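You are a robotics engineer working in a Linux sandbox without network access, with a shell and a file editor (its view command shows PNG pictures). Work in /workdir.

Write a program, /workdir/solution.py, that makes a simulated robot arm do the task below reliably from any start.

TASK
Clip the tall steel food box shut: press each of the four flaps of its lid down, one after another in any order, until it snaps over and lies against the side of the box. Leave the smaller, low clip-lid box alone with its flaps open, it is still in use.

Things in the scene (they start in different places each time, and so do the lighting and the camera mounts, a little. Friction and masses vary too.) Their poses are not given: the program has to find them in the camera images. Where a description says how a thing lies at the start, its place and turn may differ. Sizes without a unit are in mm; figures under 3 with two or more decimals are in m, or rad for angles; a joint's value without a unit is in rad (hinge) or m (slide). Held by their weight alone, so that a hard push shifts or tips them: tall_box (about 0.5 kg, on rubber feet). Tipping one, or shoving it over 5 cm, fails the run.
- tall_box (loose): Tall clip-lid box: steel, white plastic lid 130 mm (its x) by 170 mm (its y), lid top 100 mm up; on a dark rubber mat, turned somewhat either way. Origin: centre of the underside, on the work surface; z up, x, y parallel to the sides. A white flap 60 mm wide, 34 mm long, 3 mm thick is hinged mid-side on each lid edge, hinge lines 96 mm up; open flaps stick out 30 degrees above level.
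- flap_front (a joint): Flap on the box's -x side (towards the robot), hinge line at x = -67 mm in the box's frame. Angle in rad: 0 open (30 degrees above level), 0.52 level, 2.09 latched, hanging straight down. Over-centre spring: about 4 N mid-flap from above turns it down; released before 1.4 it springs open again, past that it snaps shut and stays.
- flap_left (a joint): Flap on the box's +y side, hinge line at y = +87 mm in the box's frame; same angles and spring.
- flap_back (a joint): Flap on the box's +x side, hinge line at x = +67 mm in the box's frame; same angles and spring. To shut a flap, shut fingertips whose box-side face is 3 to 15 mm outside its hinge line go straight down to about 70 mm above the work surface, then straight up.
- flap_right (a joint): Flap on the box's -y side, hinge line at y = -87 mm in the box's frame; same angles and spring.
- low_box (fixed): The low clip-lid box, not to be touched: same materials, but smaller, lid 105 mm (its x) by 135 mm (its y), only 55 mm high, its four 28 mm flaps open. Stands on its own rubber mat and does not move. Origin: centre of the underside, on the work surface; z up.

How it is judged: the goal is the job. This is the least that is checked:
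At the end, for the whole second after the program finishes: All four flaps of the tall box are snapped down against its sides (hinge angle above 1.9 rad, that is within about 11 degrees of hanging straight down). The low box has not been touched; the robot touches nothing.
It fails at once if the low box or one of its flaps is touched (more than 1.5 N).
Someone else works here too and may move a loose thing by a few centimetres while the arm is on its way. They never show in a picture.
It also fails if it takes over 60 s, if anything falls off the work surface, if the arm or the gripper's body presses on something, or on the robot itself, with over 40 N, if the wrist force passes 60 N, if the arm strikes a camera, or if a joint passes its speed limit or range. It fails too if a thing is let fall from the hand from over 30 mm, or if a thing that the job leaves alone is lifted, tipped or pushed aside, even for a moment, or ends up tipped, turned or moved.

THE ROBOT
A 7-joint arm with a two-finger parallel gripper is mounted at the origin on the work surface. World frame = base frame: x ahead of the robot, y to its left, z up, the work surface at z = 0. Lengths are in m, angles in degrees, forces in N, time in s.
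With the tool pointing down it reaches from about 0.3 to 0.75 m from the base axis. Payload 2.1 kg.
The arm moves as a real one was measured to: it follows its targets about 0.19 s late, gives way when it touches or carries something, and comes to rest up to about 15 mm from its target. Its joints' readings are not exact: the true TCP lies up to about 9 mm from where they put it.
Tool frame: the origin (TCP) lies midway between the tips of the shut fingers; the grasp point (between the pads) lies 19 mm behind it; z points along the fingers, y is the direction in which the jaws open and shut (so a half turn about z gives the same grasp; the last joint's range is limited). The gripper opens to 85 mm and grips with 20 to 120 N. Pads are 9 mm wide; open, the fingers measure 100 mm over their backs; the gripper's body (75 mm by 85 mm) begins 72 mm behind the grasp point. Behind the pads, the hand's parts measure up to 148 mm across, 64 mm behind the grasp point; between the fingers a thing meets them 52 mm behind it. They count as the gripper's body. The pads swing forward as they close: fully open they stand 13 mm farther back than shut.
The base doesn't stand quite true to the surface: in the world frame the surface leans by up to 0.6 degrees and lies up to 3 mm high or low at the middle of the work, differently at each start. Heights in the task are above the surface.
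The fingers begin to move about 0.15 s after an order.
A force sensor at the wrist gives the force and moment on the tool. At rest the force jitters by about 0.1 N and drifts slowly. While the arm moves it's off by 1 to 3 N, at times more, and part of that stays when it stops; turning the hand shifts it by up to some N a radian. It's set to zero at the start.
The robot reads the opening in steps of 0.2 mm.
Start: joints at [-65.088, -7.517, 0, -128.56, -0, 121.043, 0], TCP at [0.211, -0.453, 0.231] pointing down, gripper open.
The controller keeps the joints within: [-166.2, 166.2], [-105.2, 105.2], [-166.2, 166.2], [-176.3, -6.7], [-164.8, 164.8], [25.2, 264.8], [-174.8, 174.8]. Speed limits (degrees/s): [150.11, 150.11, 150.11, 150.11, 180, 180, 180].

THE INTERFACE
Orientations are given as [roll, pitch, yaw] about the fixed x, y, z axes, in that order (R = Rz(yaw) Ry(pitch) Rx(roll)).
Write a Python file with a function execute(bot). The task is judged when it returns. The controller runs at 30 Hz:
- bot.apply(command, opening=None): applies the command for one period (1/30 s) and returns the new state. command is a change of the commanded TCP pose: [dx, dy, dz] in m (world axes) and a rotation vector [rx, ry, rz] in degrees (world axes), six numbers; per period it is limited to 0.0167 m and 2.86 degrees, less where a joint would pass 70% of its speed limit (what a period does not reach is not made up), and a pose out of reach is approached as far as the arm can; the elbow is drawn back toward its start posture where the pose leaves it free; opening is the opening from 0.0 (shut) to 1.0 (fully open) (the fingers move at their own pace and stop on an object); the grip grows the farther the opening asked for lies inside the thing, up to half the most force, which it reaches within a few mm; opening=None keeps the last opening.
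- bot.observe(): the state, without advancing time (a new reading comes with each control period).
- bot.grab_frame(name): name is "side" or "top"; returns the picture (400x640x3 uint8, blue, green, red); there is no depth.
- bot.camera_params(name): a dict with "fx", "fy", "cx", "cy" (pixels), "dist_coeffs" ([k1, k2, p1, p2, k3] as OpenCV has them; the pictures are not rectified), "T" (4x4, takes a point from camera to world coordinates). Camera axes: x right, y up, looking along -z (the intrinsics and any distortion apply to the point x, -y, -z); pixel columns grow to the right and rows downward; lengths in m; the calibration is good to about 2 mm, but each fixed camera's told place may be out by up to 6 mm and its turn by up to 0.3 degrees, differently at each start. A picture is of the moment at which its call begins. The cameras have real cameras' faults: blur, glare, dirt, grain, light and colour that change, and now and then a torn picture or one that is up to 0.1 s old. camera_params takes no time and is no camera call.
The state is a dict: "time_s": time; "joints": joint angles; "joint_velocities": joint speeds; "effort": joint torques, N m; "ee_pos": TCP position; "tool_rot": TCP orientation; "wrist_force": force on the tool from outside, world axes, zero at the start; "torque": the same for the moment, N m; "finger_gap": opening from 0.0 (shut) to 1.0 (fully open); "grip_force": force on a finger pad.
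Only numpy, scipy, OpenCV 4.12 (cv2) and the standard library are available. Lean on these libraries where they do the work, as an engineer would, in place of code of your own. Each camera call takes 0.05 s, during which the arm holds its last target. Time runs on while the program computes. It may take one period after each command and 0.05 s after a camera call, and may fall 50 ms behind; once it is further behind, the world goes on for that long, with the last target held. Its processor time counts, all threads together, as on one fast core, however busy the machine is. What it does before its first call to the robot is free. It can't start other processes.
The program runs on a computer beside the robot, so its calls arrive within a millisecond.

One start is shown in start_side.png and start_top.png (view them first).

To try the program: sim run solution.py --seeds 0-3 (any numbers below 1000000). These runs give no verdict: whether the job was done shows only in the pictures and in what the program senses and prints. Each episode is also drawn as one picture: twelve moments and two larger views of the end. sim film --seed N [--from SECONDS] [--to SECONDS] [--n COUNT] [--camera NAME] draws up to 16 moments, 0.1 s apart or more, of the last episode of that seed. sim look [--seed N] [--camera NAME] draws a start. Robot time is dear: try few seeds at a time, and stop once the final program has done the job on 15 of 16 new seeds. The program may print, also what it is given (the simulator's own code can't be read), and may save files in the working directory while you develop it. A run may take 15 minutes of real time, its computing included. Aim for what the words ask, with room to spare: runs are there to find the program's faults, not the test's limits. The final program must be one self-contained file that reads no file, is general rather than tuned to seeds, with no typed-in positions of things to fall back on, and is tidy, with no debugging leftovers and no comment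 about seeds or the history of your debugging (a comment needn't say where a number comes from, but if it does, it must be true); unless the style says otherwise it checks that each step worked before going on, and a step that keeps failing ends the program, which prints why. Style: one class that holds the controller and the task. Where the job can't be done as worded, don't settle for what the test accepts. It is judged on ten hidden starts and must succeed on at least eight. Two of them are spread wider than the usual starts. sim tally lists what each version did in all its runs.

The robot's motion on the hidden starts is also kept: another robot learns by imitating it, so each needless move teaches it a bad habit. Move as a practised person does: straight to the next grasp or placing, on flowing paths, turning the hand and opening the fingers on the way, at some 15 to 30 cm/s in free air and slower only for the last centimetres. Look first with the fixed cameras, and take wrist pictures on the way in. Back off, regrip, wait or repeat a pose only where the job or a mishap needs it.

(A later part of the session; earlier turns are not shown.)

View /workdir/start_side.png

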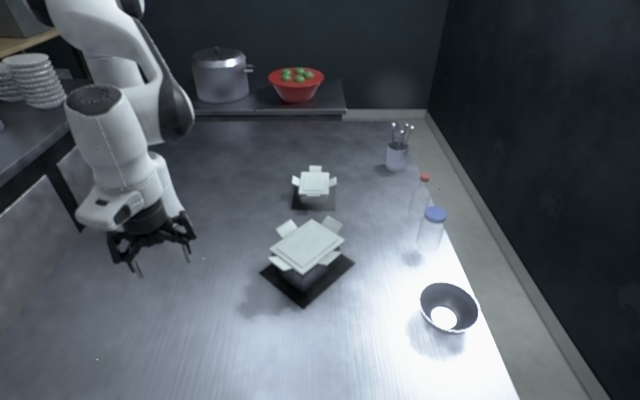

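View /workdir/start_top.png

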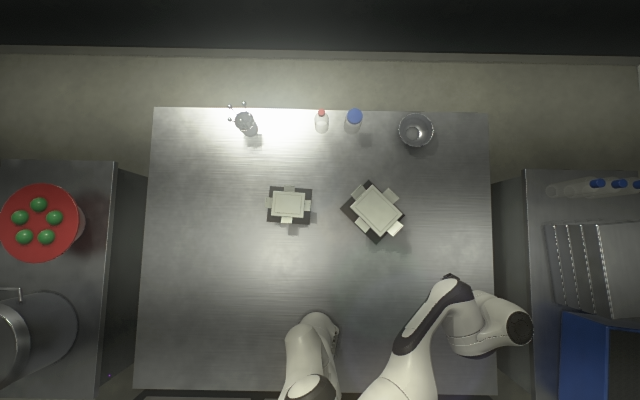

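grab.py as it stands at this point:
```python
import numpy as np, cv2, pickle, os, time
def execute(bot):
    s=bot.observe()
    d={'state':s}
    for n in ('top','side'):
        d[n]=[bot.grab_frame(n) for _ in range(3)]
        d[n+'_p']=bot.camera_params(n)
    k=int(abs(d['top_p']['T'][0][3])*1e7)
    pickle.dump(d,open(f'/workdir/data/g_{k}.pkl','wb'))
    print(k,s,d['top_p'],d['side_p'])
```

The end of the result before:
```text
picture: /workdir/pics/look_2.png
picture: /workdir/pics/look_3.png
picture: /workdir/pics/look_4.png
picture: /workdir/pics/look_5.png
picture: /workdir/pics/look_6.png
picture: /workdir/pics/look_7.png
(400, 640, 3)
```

```bash
cd /workdir; for s in 3 4 5 6 7 8; do sim look --seed $s --camera top; done; python3 -c "
import cv2,numpy as np
S=[cv2.resize(cv2.imread(f'pics/look_{i}.png')[100:340,200:480],None,fx=2,fy=2,interpolation=cv2.INTER_CUBIC) for i in range(2,8)]
cv2.imwrite('a.png',np.vstack([np.hstack(S[:3]),np.hstack(S[3:])]))
S=[cv2.resize(cv2.imread(f'pics/look_{i}.png')[120:280,200:450],None,fx=3,fy=3,interpolation=cv2.INTER_CUBIC) for i in range(8,14)]
cv2.imwrite('b.png',np.vstack([np.hstack(S[:2]),np.hstack(S[2:4]),np.hstack(S[4:])]))
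"
```

View /workdir/a.png

View /workdir/b.png

```text
picture: /workdir/pics/look_8.png
picture: /workdir/pics/look_9.png
picture: /workdir/pics/look_10.png
picture: /workdir/pics/look_11.png
picture: /workdir/pics/look_12.png
picture: /workdir/pics/look_13.png
```

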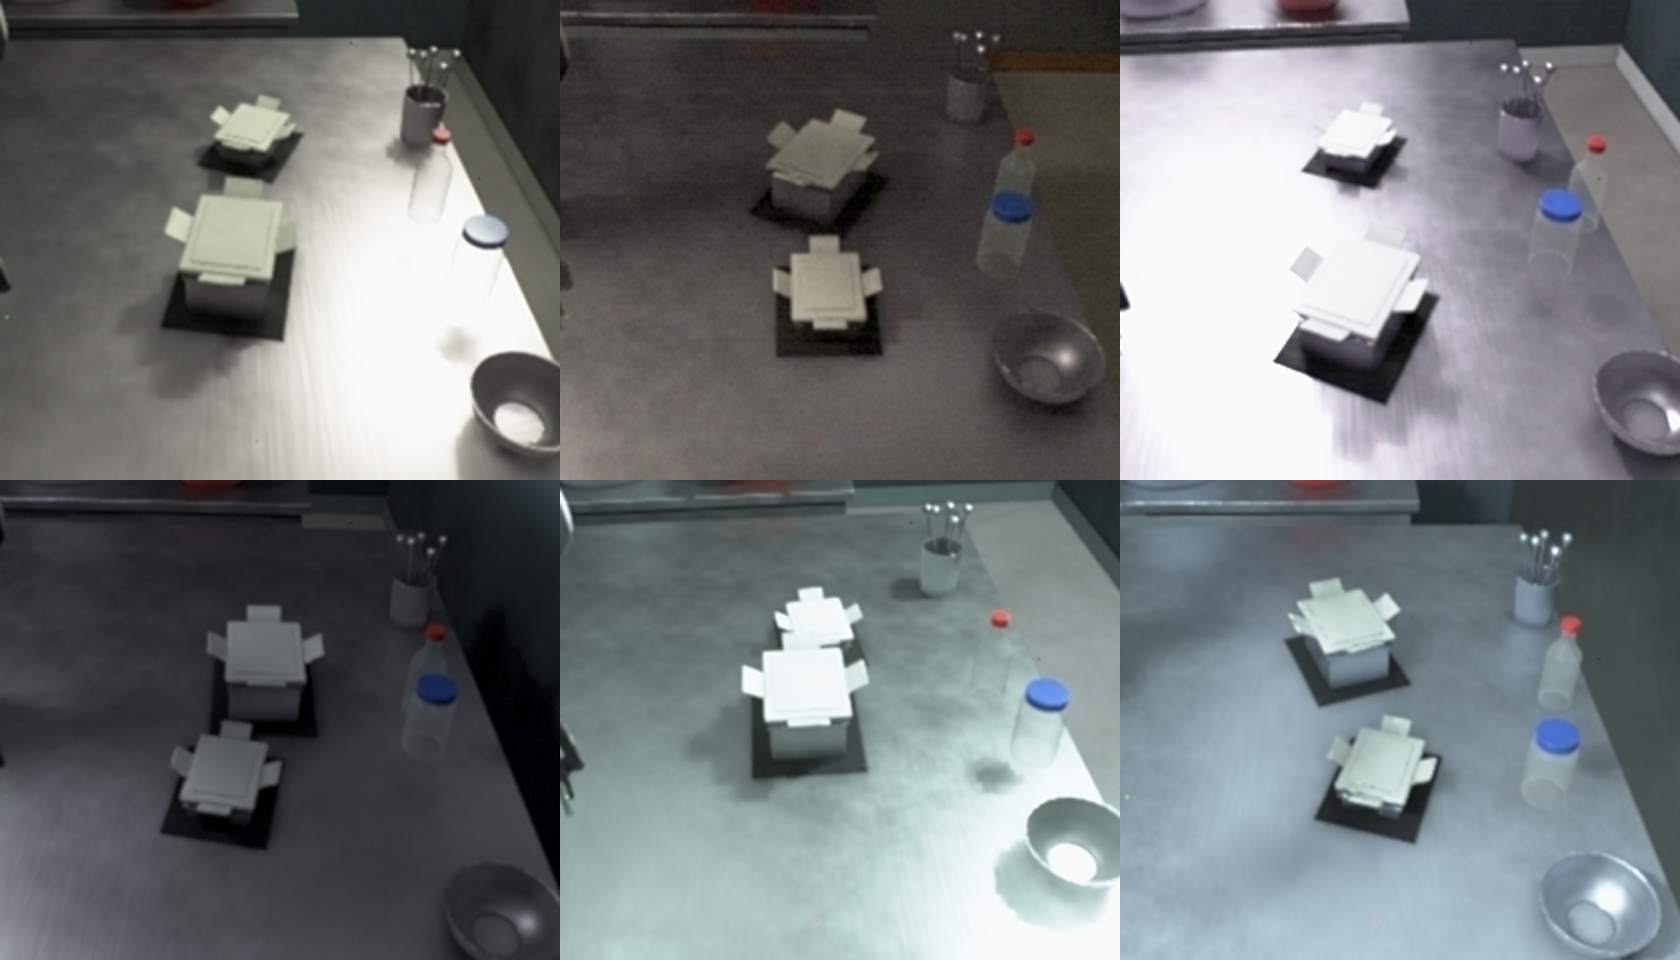

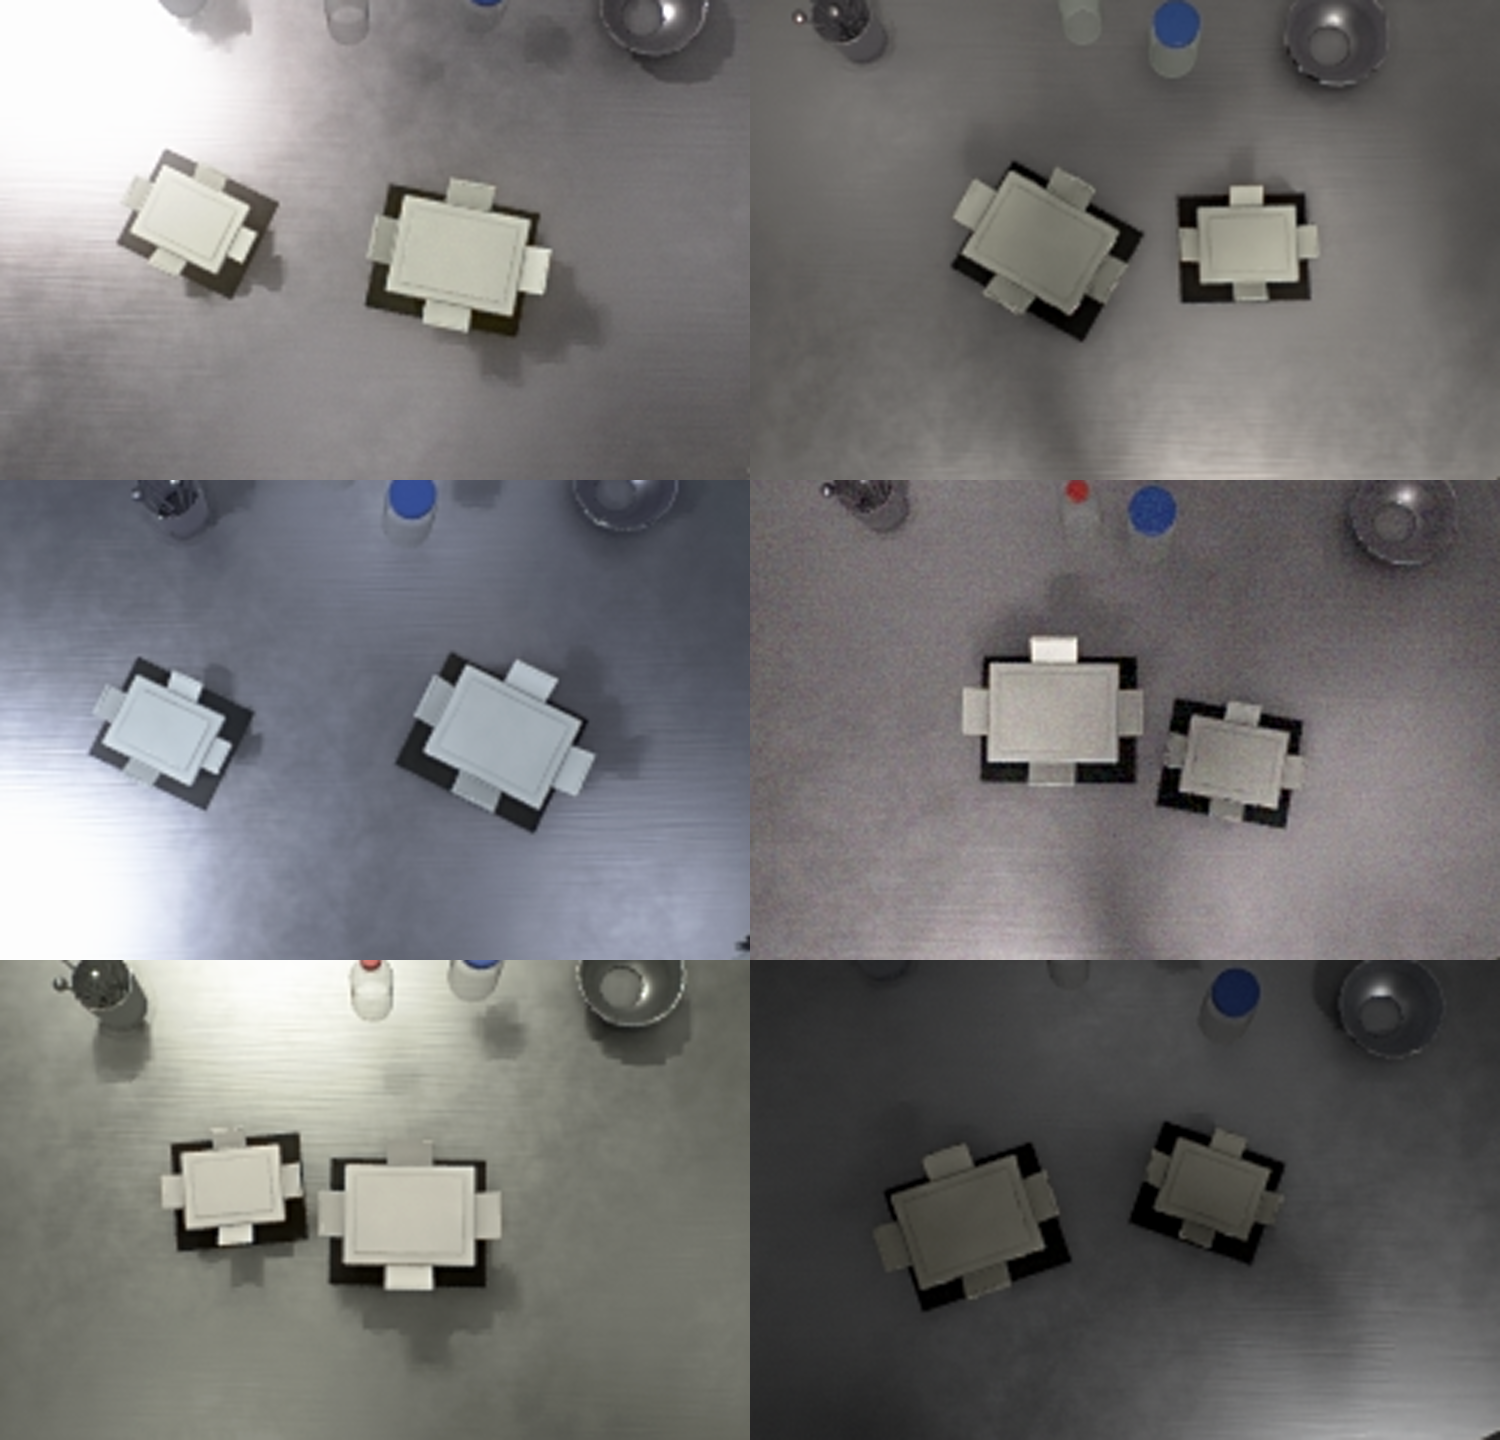

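```bash
cd /workdir; sed -i 's/print(k,s.*/print(k)/' grab.py; sim run grab.py --seeds 3-8 | grep -v peaks; python3 -c "
import cv2,numpy as np,pickle
d=pickle.load(open('data/g_4136969.pkl','rb'))
a=cv2.resize(d['side'][0][190:310,80:380],None,fx=5,fy=5,interpolation=cv2.INTER_CUBIC)
b=cv2.resize(d['top'][0][160:260,200:500],None,fx=5,fy=5,interpolation=cv2.INTER_CUBIC)
cv2.imwrite('a.png',np.vstack([a,b]))"
```

View /workdir/a.png

```text
seed 3: ran (1.6 s)
  printed:
    4080843
seed 4: ran (1.6 s)
  printed:
    4043573
seed 5: ran (1.6 s)
  printed:
    4061608
seed 6: ran (1.6 s)
  printed:
    4419046
seed 7: ran (1.6 s)
  printed:
    3870387
seed 8: ran (1.6 s)
  printed:
    4322352
6 run
```

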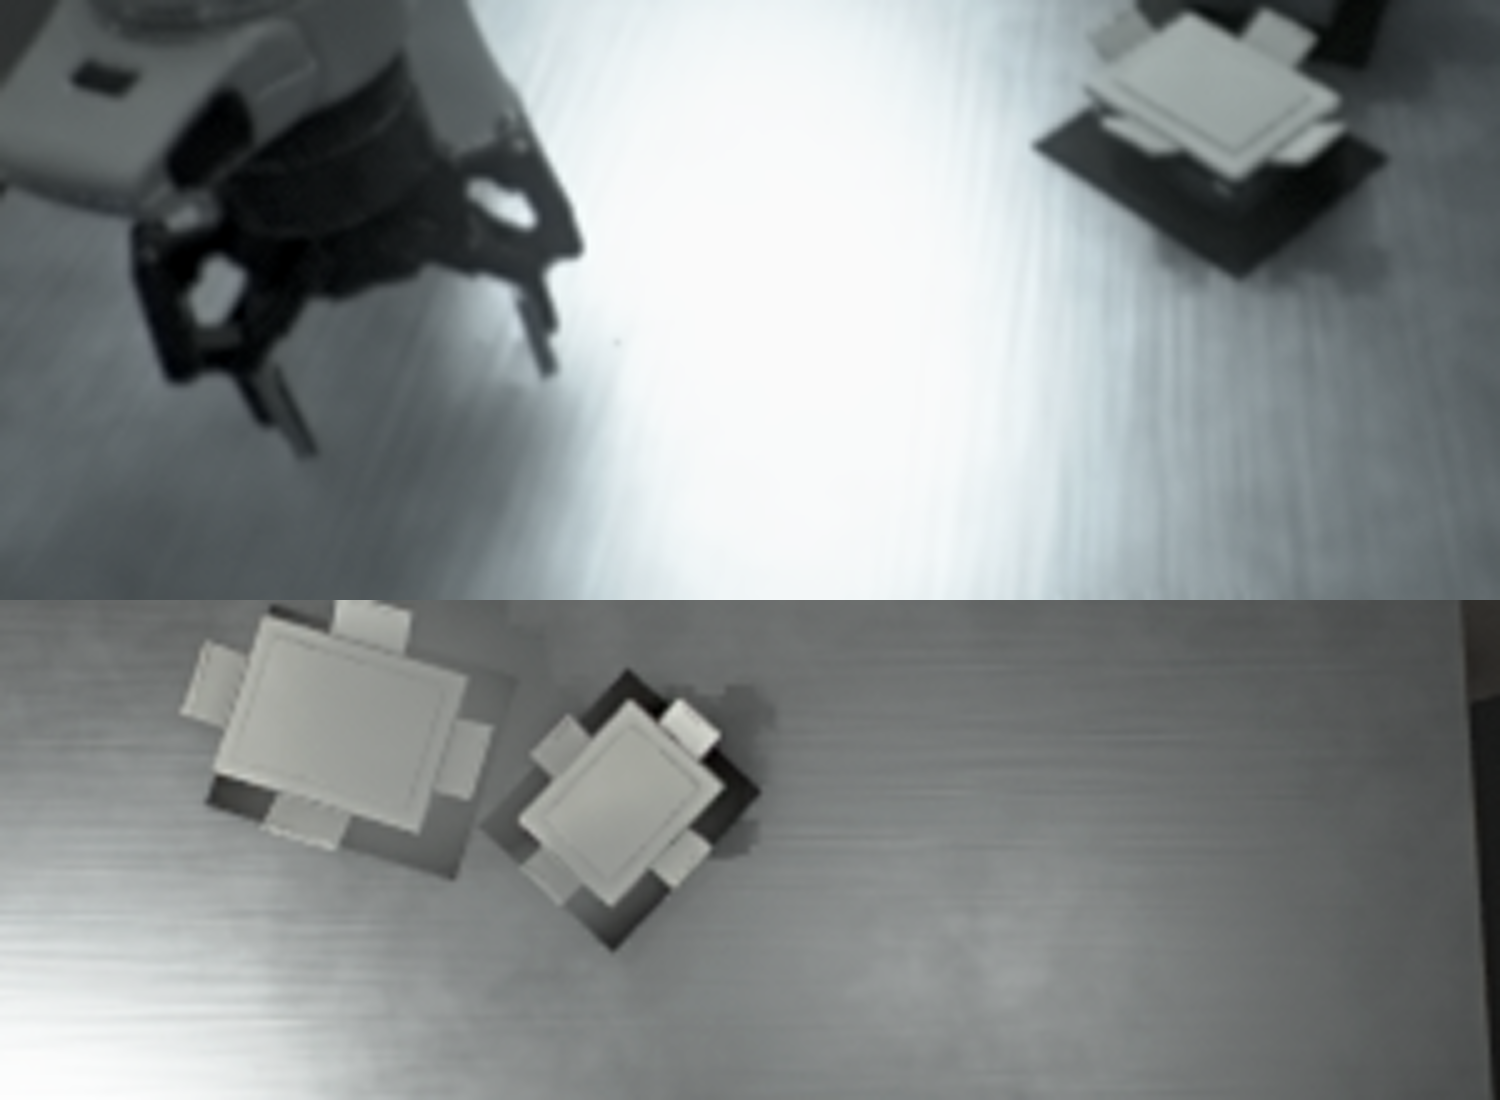

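```bash
cd /workdir; cat > vis.py <<'E'
import numpy as np, cv2
from scipy.ndimage import map_coordinates
from scipy.optimize import least_squares
LID=np.array([.065,.085]); TOP=.1; HZ=.096; HINGE=LID+.002; FL=.034; FW=.03; LID_T=.008
NORM=np.array([[-1,0],[0,1],[1,0],[0,-1.]])
def project(cam,P):
    T=cam['T']; q=(np.asarray(P)-T[:3,3])@T[:3,:3]
    x=q[...,0]/-q[...,2]; y=q[...,1]/q[...,2]
    k=cam['dist_coeffs']; r=x*x+y*y; f=1+r*(k[0]+r*(k[1]+r*k[4]))
    return np.stack([cam['fx']*x*f+cam['cx'],cam['fy']*y*f+cam['cy']],-1)
def rz(a):
    c,s=np.cos(a),np.sin(a); return np.array([[c,-s,0],[s,c,0],[0,0,1]])
def outline(pose,eye,opened=(0,1,2,3),step=.006):
    """points, tangents, outward, part"""
    R=rz(pose[2]); o=np.array([pose[0],pose[1],0]); e=(eye-o)@R
    P=[];D=[];K=[]
    def seg(a,b,k):
        n=max(2,int(np.linalg.norm(b-a)/step)); t=(np.arange(n)+.5)/n
        P.append(a+t[:,None]*(b-a)); D.append(np.tile((b-a)/np.linalg.norm(b-a),(n,1))); K.append(np.full(n,k))
    Z=np.array([0,0,1.])
    for i,n2 in enumerate(NORM):
        n=np.r_[n2,0]; t=np.cross(Z,n); h=abs(n2)@LID; w=abs(t[:2])@LID
        z=TOP-LID_T if e@n>h else TOP
        c=n*h+Z*z
        seg(c-t*(w-.003),c-t*(FW+.005),-1); seg(c+t*(FW+.005),c+t*(w-.003),-1)
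        if i in opened:
            a=n*(h+.002)+Z*HZ; u=n*np.cos(np.pi/6)+Z*.5
            seg(a-t*FW+u*.006,a-t*FW+u*(FL-.002),i); seg(a+u*FL-t*(FW-.003),a+u*FL+t*(FW-.003),i); seg(a+t*FW+u*(FL-.002),a+t*FW+u*.006,i)
    return np.vstack(P)@R.T+o,np.vstack(D)@R.T,np.concatenate(K)
def prep(img):
    g=cv2.cvtColor(img,cv2.COLOR_BGR2GRAY).astype(np.float32)
    return cv2.GaussianBlur(np.sqrt(g+8),(0,0),.7)
def search(cam,g,centre,half,yaws,cell=.004,opened=(0,1,2,3)):
    pad=40; n=np.ceil(np.array(half)/cell).astype(int)
    xs=centre[0]+cell*np.arange(-n[0]-pad,n[0]+pad+1); ys=centre[1]+cell*np.arange(-n[1]-pad,n[1]+pad+1)
    G=np.stack(np.broadcast_arrays(xs[:,None],ys[None],TOP),-1)
    uv=project(cam,G).astype(np.float32)
    r=cv2.remap(g,uv,None,cv2.INTER_LINEAR,borderMode=cv2.BORDER_REPLICATE)
    gx=cv2.Sobel(r,-1,0,1)/8; gy=cv2.Sobel(r,-1,1,0)/8
    m=np.hypot(gx,gy); s=m/(m+.15)
    a=np.arctan2(gy,gx); B=24
    sg=[];us=[]
    for b in range(B//2):
        c=np.cos(a-np.float32(b*2*np.pi/B)); c2=c*c; u=s*(c2*c2*c2-.3); us.append(u)
        sg.append(c>0)
    lid=[np.where(p,0.3*u,u) for p,u in zip(sg,us)]+[np.where(p,u,0.3*u) for p,u in zip(sg,us)]
    eye=cam['T'][:3,3]; out=[]
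    for yaw in yaws:
        P,D,K=outline([*centre,yaw],eye,opened,.009)
        f=lambda P:(eye+(P-eye)*((TOP-eye[2])/(P[:,2:]-eye[2])))[:,:2]
        p=f(P); d=f(P+D*.001)-p
        b=np.round(np.arctan2(-d[:,0],d[:,1])*B/2/np.pi).astype(int)%B
        ij=np.round((p-centre)/cell).astype(int)+pad
        acc=np.zeros(2*n+1,np.float32)
        for (i,j),bb,k in zip(ij,b,K):
            acc+=(lid[bb] if k<0 else us[bb%(B//2)])[i:i+2*n[0]+1,j:j+2*n[1]+1]
        out.append(acc/len(K))
    out=np.array(out); k,i,j=np.unravel_index(out.argmax(),out.shape)
    best=out.max(); o2=out.max(0); o2[max(0,i-10):i+11,max(0,j-10):j+11]=-1
    return np.array([xs[i+pad],ys[j+pad],yaws[k]]),best,o2.max()
def refine(cam,g,pose,opened=(0,1,2,3)):
    eye=cam['T'][:3,3]; pose=pose.copy()
    for reach in (2.5,1.5,1.5):
        P,D,K=outline(pose,eye,opened,.004)
        uv=project(cam,P); d=project(cam,P+D*.001)-uv; d/=np.linalg.norm(d,axis=1)[:,None]
        n=np.c_[-d[:,1],d[:,0]]
        s=np.arange(-reach-.5,reach+.51,.25)
        q=uv[:,None]+s[None,:,None]*n[:,None]
        v=map_coordinates(g,[q[...,1],q[...,0]],order=1,mode='nearest')
        gr=v[:,:-4]-v[:,4:]; s=s[2:-2]
        gr=np.where((K<0)[:,None],np.maximum(gr,-.3*gr),abs(gr))
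        pk=gr.max(1); k=gr.argmax(1); ok=(k>0)&(k<len(s)-1)
        w=np.maximum(gr-.75*pk[:,None],0)+1e-9; off=(w*s).sum(1)/w.sum(1)
        wt=ok*pk/(pk+.3)
        o=np.r_[pose[:2],0]
        def res(x):
            Q=(P-o)@rz(x[2]).T+o+[x[0],x[1],0]
            return wt*(((project(cam,Q)-uv)*n).sum(1)-off)
        r=least_squares(res,np.zeros(3),loss='cauchy',f_scale=.3,x_scale=[.003,.003,.03],max_nfev=6)
        pose+=r.x
    e=r.fun/np.maximum(wt,1e-6)
    good=ok&(abs(e)<.6)&(pk>.12)
    return pose,good,K,(uv,n,off,wt,e)
E
cat > t1.py <<'E'
from vis import *
import pickle,glob,time
rows=[]
for f in sorted(glob.glob('data/g_*')):
    d=pickle.load(open(f,'rb')); t=time.process_time()
    g=prep(d['top'][0]); p,b,b2=search(d['top_p'],g,np.array([.52,0]),(.25,.42),np.radians(np.arange(-90,90,5)))
    t1=time.process_time()-t
    print(f,p.round(3),b,b2,t1)
    row=[]
    for n in('top','side'):
        cam=d[n+'_p']
        for im in d[n]:
            t=time.process_time();g=prep(im)
            q,b,b2=search(cam,g,p[:2],(.06,.06),p[2]+np.radians(np.arange(-15,16,3)),.003 if 0 else .004)
            t1=time.process_time()-t
            q,good,K,(uv,nn,off,wt,e)=refine(cam,g,q)
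            print('  ',n,(q*[1e3,1e3,57.3]).round(1),round(b,2),round(b2,2),[good[K==k].mean().round(2).item() for k in range(-1,4)],round(t1,3),round(time.process_time()-t,3))
        c=project(cam,[q[0],q[1],.1]).astype(int); S=4
        v=cv2.resize(im[c[1]-50:c[1]+50,c[0]-55:c[0]+55],None,fx=S,fy=S,interpolation=cv2.INTER_CUBIC)
        v=cv2.normalize(v,None,0,255,cv2.NORM_MINMAX)
        for u,gd in zip(uv,good): cv2.circle(v,tuple(((u-c+[55,50]+.5)*S-.5).round().astype(int).tolist()),1,(0,255,0) if gd else (0,0,255),-1)
        row.append(v)
    rows.append(np.hstack(row))
cv2.imwrite('a.png',np.vstack([np.hstack(rows[i:i+2]) for i in range(0,8,2)]))
E
OMP_NUM_THREADS=1 python3 t1.py
```

View /workdir/a.png

```text
data/g_3870387.pkl [ 0.512 -0.052  0.   ] 0.5026692 0.18665512 0.17627005000000007
   top [514.2 -49.6   0.7] 0.5 0.2 [1.0, 1.0, 1.0, 0.56, 1.0] 0.035 0.072
   top [514.2 -49.6   0.7] 0.5 0.2 [1.0, 1.0, 1.0, 0.56, 1.0] 0.054 0.089
   top [514.2 -49.6   0.7] 0.5 0.2 [1.0, 1.0, 1.0, 0.56, 1.0] 0.054 0.089
   side [510.4 -41.9   0.8] 0.49 0.19 [0.69, 0.56, 0.28, 0.48, 0.32] 0.054 0.095
   side [510.3 -41.7   0.9] 0.49 0.19 [0.69, 0.56, 0.28, 0.4, 0.4] 0.039 0.069
   side [510.4 -41.8   0.8] 0.5 0.2 [0.69, 0.56, 0.28, 0.44, 0.36] 0.035 0.064
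data/g_4043573.pkl [ 0.536  0.104 -0.524] 0.5055195 0.21147174 0.1562130719999999
   top [536.5 103.6 -28.8] 0.5 0.17 [1.0, 1.0, 1.0, 1.0, 1.0] 0.035 0.061
   top [536.5 103.6 -28.8] 0.5 0.18 [1.0, 1.0, 1.0, 1.0, 1.0] 0.042 0.065
   top [536.5 103.6 -28.8] 0.5 0.17 [1.0, 1.0, 1.0, 1.0, 1.0] 0.034 0.056
   side [535.6 108.2 -28.3] 0.45 0.14 [0.88, 0.76, 0.84, 0.48, 0.44] 0.035 0.064
   side [535.9 108.6 -28.3] 0.45 0.15 [0.87, 0.88, 0.88, 0.4, 0.48] 0.035 0.063
   side [536.  108.6 -28.3] 0.45 0.14 [0.88, 0.84, 0.88, 0.4, 0.48] 0.037 0.075
data/g_4061608.pkl [ 0.504 -0.192 -0.524] 0.49903807 0.17170328 0.16519174399999992
   top [ 503.3 -190.9  -27.6] 0.59 0.18 [1.0, 1.0, 1.0, 1.0, 1.0] 0.036 0.06
   top [ 503.3 -190.9  -27.6] 0.59 0.18 [1.0, 1.0, 1.0, 1.0, 1.0] 0.045 0.069
   top [ 503.3 -190.9  -27.6] 0.59 0.18 [1.0, 1.0, 1.0, 1.0, 1.0] 0.037 0.059
   side [ 502.4 -191.7  -26. ] 0.32 0.15 [0.5, 0.24, 0.12, 0.24, 0.16] 0.035 0.061
   side [ 501.7 -192.8  -26. ] 0.32 0.15 [0.41, 0.24, 0.08, 0.24, 0.32] 0.034 0.069
   side [ 504.6 -191.5  -25.8] 0.32 0.14 [0.19, 0.04, 0.28, 0.56, 0.36] 0.045 0.074
data/g_4062576.pkl [ 0.512 -0.272  0.349] 0.4763848 0.19350857 0.16364355100000028
   top [ 511.5 -269.3   22.2] 0.52 0.17 [1.0, 1.0, 1.0, 1.0, 1.0] 0.034 0.06
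   top [ 511.5 -269.3   22.2] 0.53 0.17 [1.0, 1.0, 1.0, 1.0, 1.0] 0.035 0.059
   top [ 511.5 -269.3   22.2] 0.53 0.17 [1.0, 1.0, 1.0, 1.0, 1.0] 0.034 0.057
   side [ 517.3 -284.7   22.2] 0.47 0.17 [0.54, 0.68, 0.72, 0.76, 0.8] 0.035 0.062
   side [ 517.2 -284.7   22.2] 0.47 0.17 [0.59, 0.68, 0.76, 0.76, 0.8] 0.033 0.061
   side [ 517.3 -284.8   22.2] 0.47 0.17 [0.62, 0.68, 0.76, 0.76, 0.8] 0.035 0.062
data/g_4080843.pkl [ 0.5   -0.112 -0.175] 0.57251203 0.17547798 0.14513618900000003
   top [ 500.8 -111.7  -10.2] 0.57 0.18 [1.0, 1.0, 1.0, 1.0, 1.0] 0.034 0.055
   top [ 500.8 -111.7  -10.2] 0.57 0.17 [1.0, 1.0, 1.0, 1.0, 1.0] 0.034 0.055
   top [ 500.8 -111.7  -10.2] 0.57 0.18 [1.0, 1.0, 1.0, 1.0, 1.0] 0.034 0.055
   side [ 502.7 -114.5  -10. ] 0.46 0.21 [0.53, 1.0, 1.0, 0.4, 0.88] 0.033 0.059
   side [ 502.7 -114.5  -10. ] 0.46 0.21 [0.53, 1.0, 1.0, 0.4, 0.84] 0.036 0.067
   side [ 502.7 -114.4  -10. ] 0.46 0.21 [0.53, 1.0, 1.0, 0.4, 0.76] 0.043 0.072
data/g_4136969.pkl [ 0.6    0.196 -0.262] 0.46163595 0.18699047 0.15137224999999965
   top [601.6 194.5 -17.3] 0.52 0.16 [1.0, 0.96, 1.0, 1.0, 1.0] 0.036 0.059
   top [601.6 194.5 -17.3] 0.52 0.16 [1.0, 0.92, 1.0, 1.0, 1.0] 0.036 0.06
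   top [601.6 194.5 -17.3] 0.52 0.16 [1.0, 0.96, 1.0, 1.0, 1.0] 0.04 0.063
   side [595.4 200.8 -16.7] 0.43 0.13 [0.9, 0.8, 1.0, 0.64, 0.0] 0.036 0.059
   side [595.4 200.8 -16.7] 0.43 0.13 [0.9, 0.76, 1.0, 0.64, 0.0] 0.046 0.076
   side [595.4 200.8 -16.7] 0.43 0.13 [0.9, 0.8, 1.0, 0.68, 0.0] 0.045 0.076
data/g_4322352.pkl [0.5   0.172 0.349] 0.50270516 0.17781892 0.1922564040000001
   top [502.2 170.7  20.2] 0.5 0.17 [1.0, 0.96, 1.0, 1.0, 1.0] 0.046 0.075
   top [502.2 170.8  20.2] 0.49 0.17 [1.0, 0.96, 1.0, 1.0, 1.0] 0.046 0.078
   top [502.2 170.7  20.2] 0.49 0.17 [1.0, 0.96, 1.0, 1.0, 1.0] 0.036 0.06
   side [500.5 163.3  19.9] 0.51 0.13 [0.84, 0.8, 1.0, 0.92, 0.8] 0.036 0.063
   side [500.5 163.3  19.9] 0.51 0.13 [0.84, 0.8, 1.0, 0.92, 0.8] 0.039 0.063
   side [500.5 163.3  19.9] 0.51 0.13 [0.84, 0.8, 1.0, 0.92, 0.8] 0.035 0.06
data/g_4419046.pkl [0.548 0.064 0.   ] 0.56144685 0.19998091 0.18294633999999999
   top [5.511e+02 6.410e+01 3.000e-01] 0.58 0.18 [1.0, 1.0, 1.0, 1.0, 1.0] 0.044 0.069
   top [5.511e+02 6.410e+01 3.000e-01] 0.57 0.19 [1.0, 1.0, 1.0, 1.0, 1.0] 0.043 0.068
   top [5.513e+02 6.420e+01 3.000e-01] 0.57 0.19 [1.0, 0.96, 1.0, 1.0, 1.0] 0.041 0.064
   side [555.6  75.2  -0. ] 0.51 0.19 [0.93, 0.76, 1.0, 0.44, 1.0] 0.035 0.063
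   side [555.6  75.1  -0. ] 0.51 0.18 [0.91, 0.72, 1.0, 0.48, 1.0] 0.045 0.069
   side [ 5.555e+02  7.520e+01 -1.000e-01] 0.5 0.17 [0.91, 0.76, 1.0, 0.44, 1.0] 0.042 0.073
```

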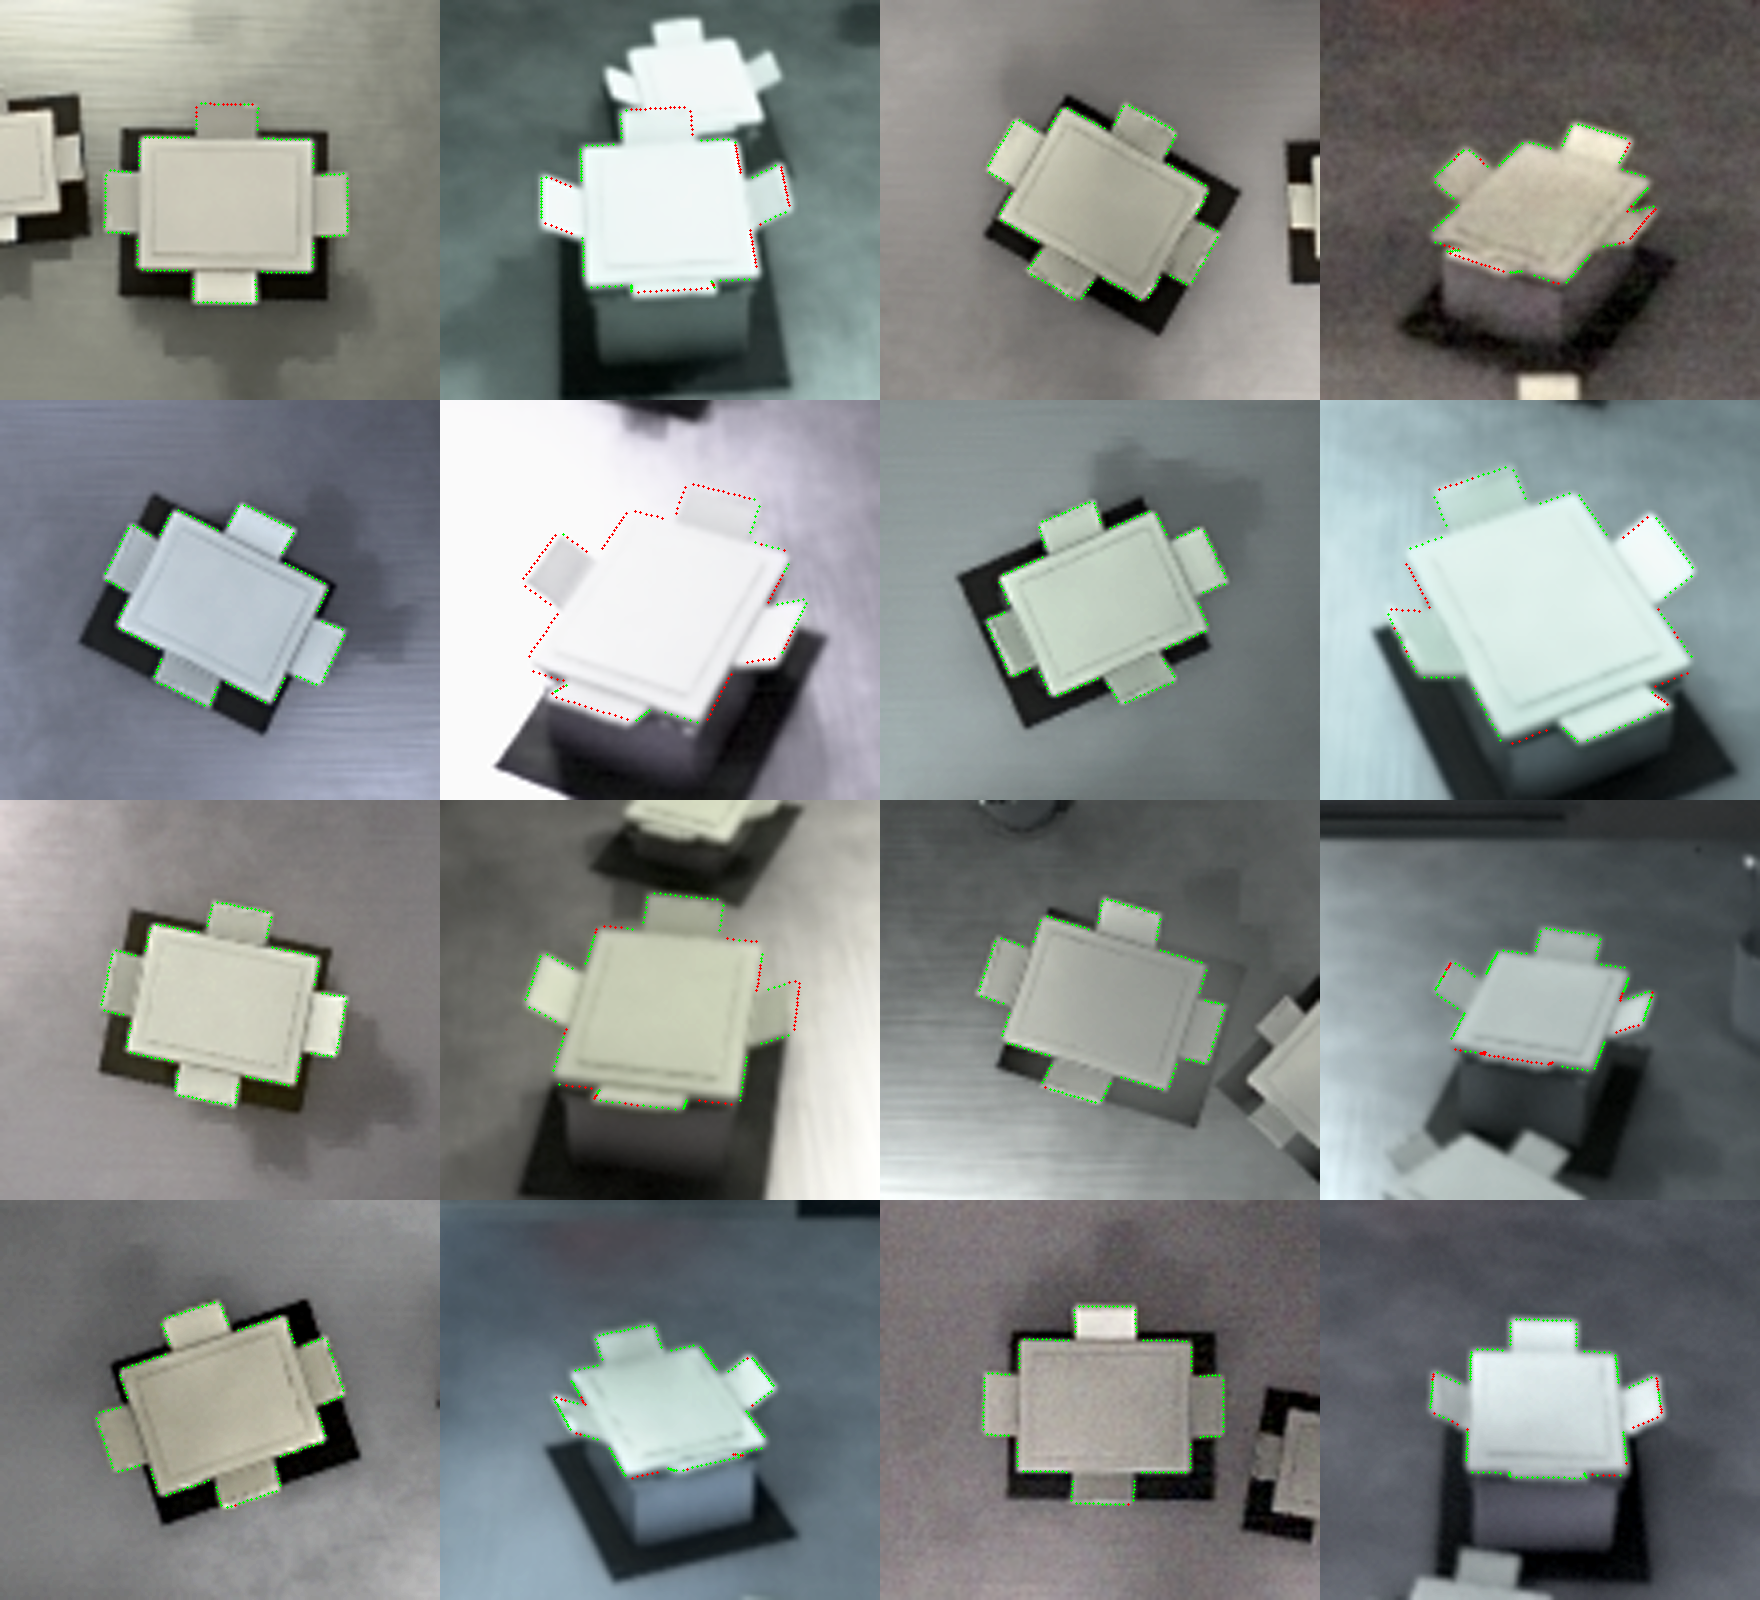

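```bash
cd /workdir; cat vis.py > exp1.py; cat >> exp1.py <<'E'
import pickle
from scipy.spatial.transform import Rotation as Rot
def execute(bot):
    s=bot.observe(); cams={n:bot.camera_params(n) for n in('top','side')}
    g=prep(bot.grab_frame('top')); p,b,b2=search(cams['top'],g,np.array([.52,0]),(.25,.42),np.radians(np.arange(-90,90,5)))
    p=refine(cams['top'],g,p)[0]
    g=prep(bot.grab_frame('side')); q=refine(cams['side'],g,search(cams['side'],g,p[:2],(.03,.03),[p[2]])[0])[0]
    print(p,q); box=p.copy(); box[:2]+=(q-p)[:2]*[.5,.3]
    L=[];F=[]; cmd=s['ee_pos'].copy(); yaw=[s['tool_rot'][2]]
    def step(t,y,tag):
        nonlocal cmd
        s=bot.apply([*(t-cmd),0,0,y-yaw[0]],0.0); cmd=t.copy(); yaw[0]=y; L.append(dict(s,cmd=cmd,yaw=y,tag=tag)); return s
    def move(t,T,y=None,tag=''):
        a=cmd.copy(); y0=yaw[0]; y=y0 if y is None else y; n=int(T*30)
        for i in range(1,n+1):
            u=i/n; u=u*u*(3-2*u); step(a+(t-a)*u,y0+(y-y0)*u,tag)
    def snap(tag): F.append((tag,bot.observe(),bot.grab_frame('side'),bot.grab_frame('top')))
    R=rz(box[2])
    for k,i in enumerate((0,1,2,3)):
        n=NORM[i]; w=.0045 if i%2==0 else .0075
        xy=box[:2]+R[:2,:2]@(n*(abs(n)@HINGE+.011+w)); h=np.r_[xy,.135]
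        move(h,3 if k==0 else 1,np.degrees(box[2]),f'go{i}')
        move(cmd,.6,tag=f'wait{i}')
        snap(f'h{i}')
        e=h-bot.observe()['ee_pos']; print(i,h,e,bot.observe()['tool_rot'])
        move(cmd+e,.2,tag='corr');move(cmd,.5,tag='corr'); print(h-bot.observe()['ee_pos'])
        top=cmd.copy(); f0=bot.observe()['wrist_force']
        for j in range(80):
            s=step(cmd-[0,0,.04/30],yaw[0],f'down{i}')
            if s['ee_pos'][2]<.075 or s['wrist_force'][2]-f0[2]>16: break
        move(cmd,.3,tag=f'down{i}'); snap(f'b{i}')
        move(top,1,tag=f'up{i}')
    move(cmd+[0,0,.05],1);snap('end')
    pickle.dump(dict(L=L,F=F,cams=cams,p=p,q=q,box=box),open(f"/workdir/data/e1_{int(cams['top']['T'][0,3]*1e7)}.pkl",'wb'))
E
sim run exp1.py --seeds 3-4
```

```text
seed 3: ran (27.17 s)
  peaks (forces smoothed over 0.04 s; joint_speed as a share of its limit): {'wrist_N': 7.28, 'joint_speed': 0.16}
  printed:
    [ 0.50084478 -0.11169409 -0.17809945] [ 0.50264754 -0.11441436 -0.17415785]
    0 [ 0.42055113 -0.09789452  0.135     ] [ 0.00348541 -0.00214391 -0.0015856 ] [-179.74304058    0.35200659  -10.79793869]
    [ 7.80304567e-05 -5.71403810e-04  2.24759401e-04]
    1 [ 0.52043648 -0.00867895  0.135     ] [-0.00298833 -0.00195114  0.0008386 ] [-179.01385452   -1.14441825   -9.79024202]
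    [-2.41371369e-03  5.27446493e-05  1.07007947e-03]
    2 [ 0.58294119 -0.12712582  0.135     ] [-0.00245702  0.00080183  0.00037565] [179.57625985  -1.27309546 -10.75841435]
    [-0.0025221  -0.00059115  0.00047188]
    3 [ 0.48305584 -0.21634139  0.135     ] [-0.00452325  0.00034693  0.00164926] [-179.95282447    0.85496581  -10.77691471]
    [-0.00062506 -0.00035545  0.00020781]
seed 4: ran (26.33 s)
  peaks (forces smoothed over 0.04 s; joint_speed as a share of its limit): {'wrist_N': 15.03, 'joint_speed': 0.26}
  printed:
    [ 0.53652976  0.10360978 -0.5033617 ] [ 0.53593238  0.10863301 -0.49692332]
    0 [0.46396388 0.14491252 0.135     ] [ 0.0037272   0.00102206 -0.00137772] [-179.88969437    0.68530107  -28.44828967]
    [ 6.45980834e-04  6.96569366e-05 -1.89887990e-05]
    1 [0.58712142 0.19753115 0.135     ] [-0.00215641 -0.00130268  0.00075481] [-178.71445797   -0.34094742  -28.24409954]
    [-2.36908678e-03  1.42843589e-05  9.67844235e-04]
    2 [0.60849826 0.06532098 0.135     ] [-0.01037904  0.00267449  0.00290447] [179.6482362   -1.36814378 -29.16800233]
    [-0.00073238 -0.00103911  0.00017132]
    3 [0.48534072 0.01270234 0.135     ] [-0.00378351 -0.00157969  0.00122951] [179.40118193   0.73178305 -29.48116926]
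    [-0.00080195  0.00032304  0.0008528 ]
seed 3 drawn, picture: /workdir/pics/film_10_3.png
seed 4 drawn, picture: /workdir/pics/film_10_4.png
2 run
```

View /workdir/pics/film_10_3.png

```bash
cd /workdir; python3 -c "import matplotlib; print(matplotlib.__version__)"; cat > t2.py <<'E'
from vis import *
import pickle,glob
rows=[]
for f in sorted(glob.glob('data/e1_*')):
    d=pickle.load(open(f,'rb')); row=[]
    for tag,s,im,top in d['F'][:8]:
        u=project(d['cams']['side'],s['ee_pos']); c=u.astype(int); S=5
        v=cv2.resize(im[c[1]-55:c[1]+25,c[0]-40:c[0]+40],None,fx=S,fy=S,interpolation=cv2.INTER_CUBIC)
        v=cv2.normalize(v,None,0,255,cv2.NORM_MINMAX)
        cv2.circle(v,tuple(((u-c+[40,55]+.5)*S-.5).round().astype(int).tolist()),2,(0,0,255),-1); row.append(v)
    rows+=[np.hstack(row[:4]),np.hstack(row[4:])]
cv2.imwrite('a.png',np.vstack(rows))
E
python3 t2.py
```

View /workdir/a.png

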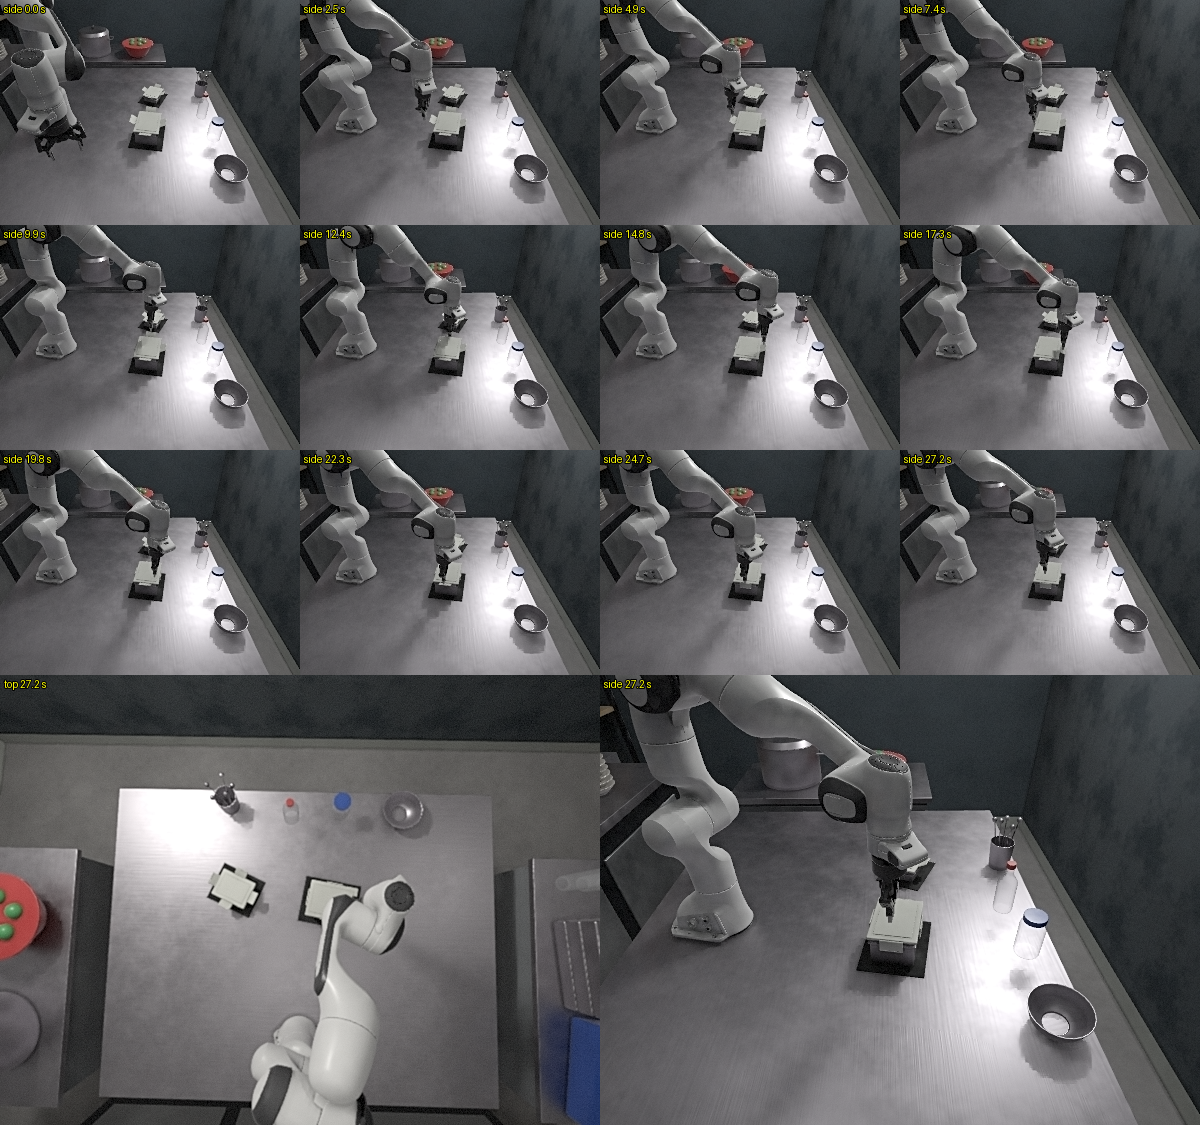

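```text
Traceback (most recent call last):
  File "<string>", line 1, in <module>
    import matplotlib; print(matplotlib.__version__)
    ^^^^^^^^^^^^^^^^^
ModuleNotFoundError: No module named 'matplotlib'
```

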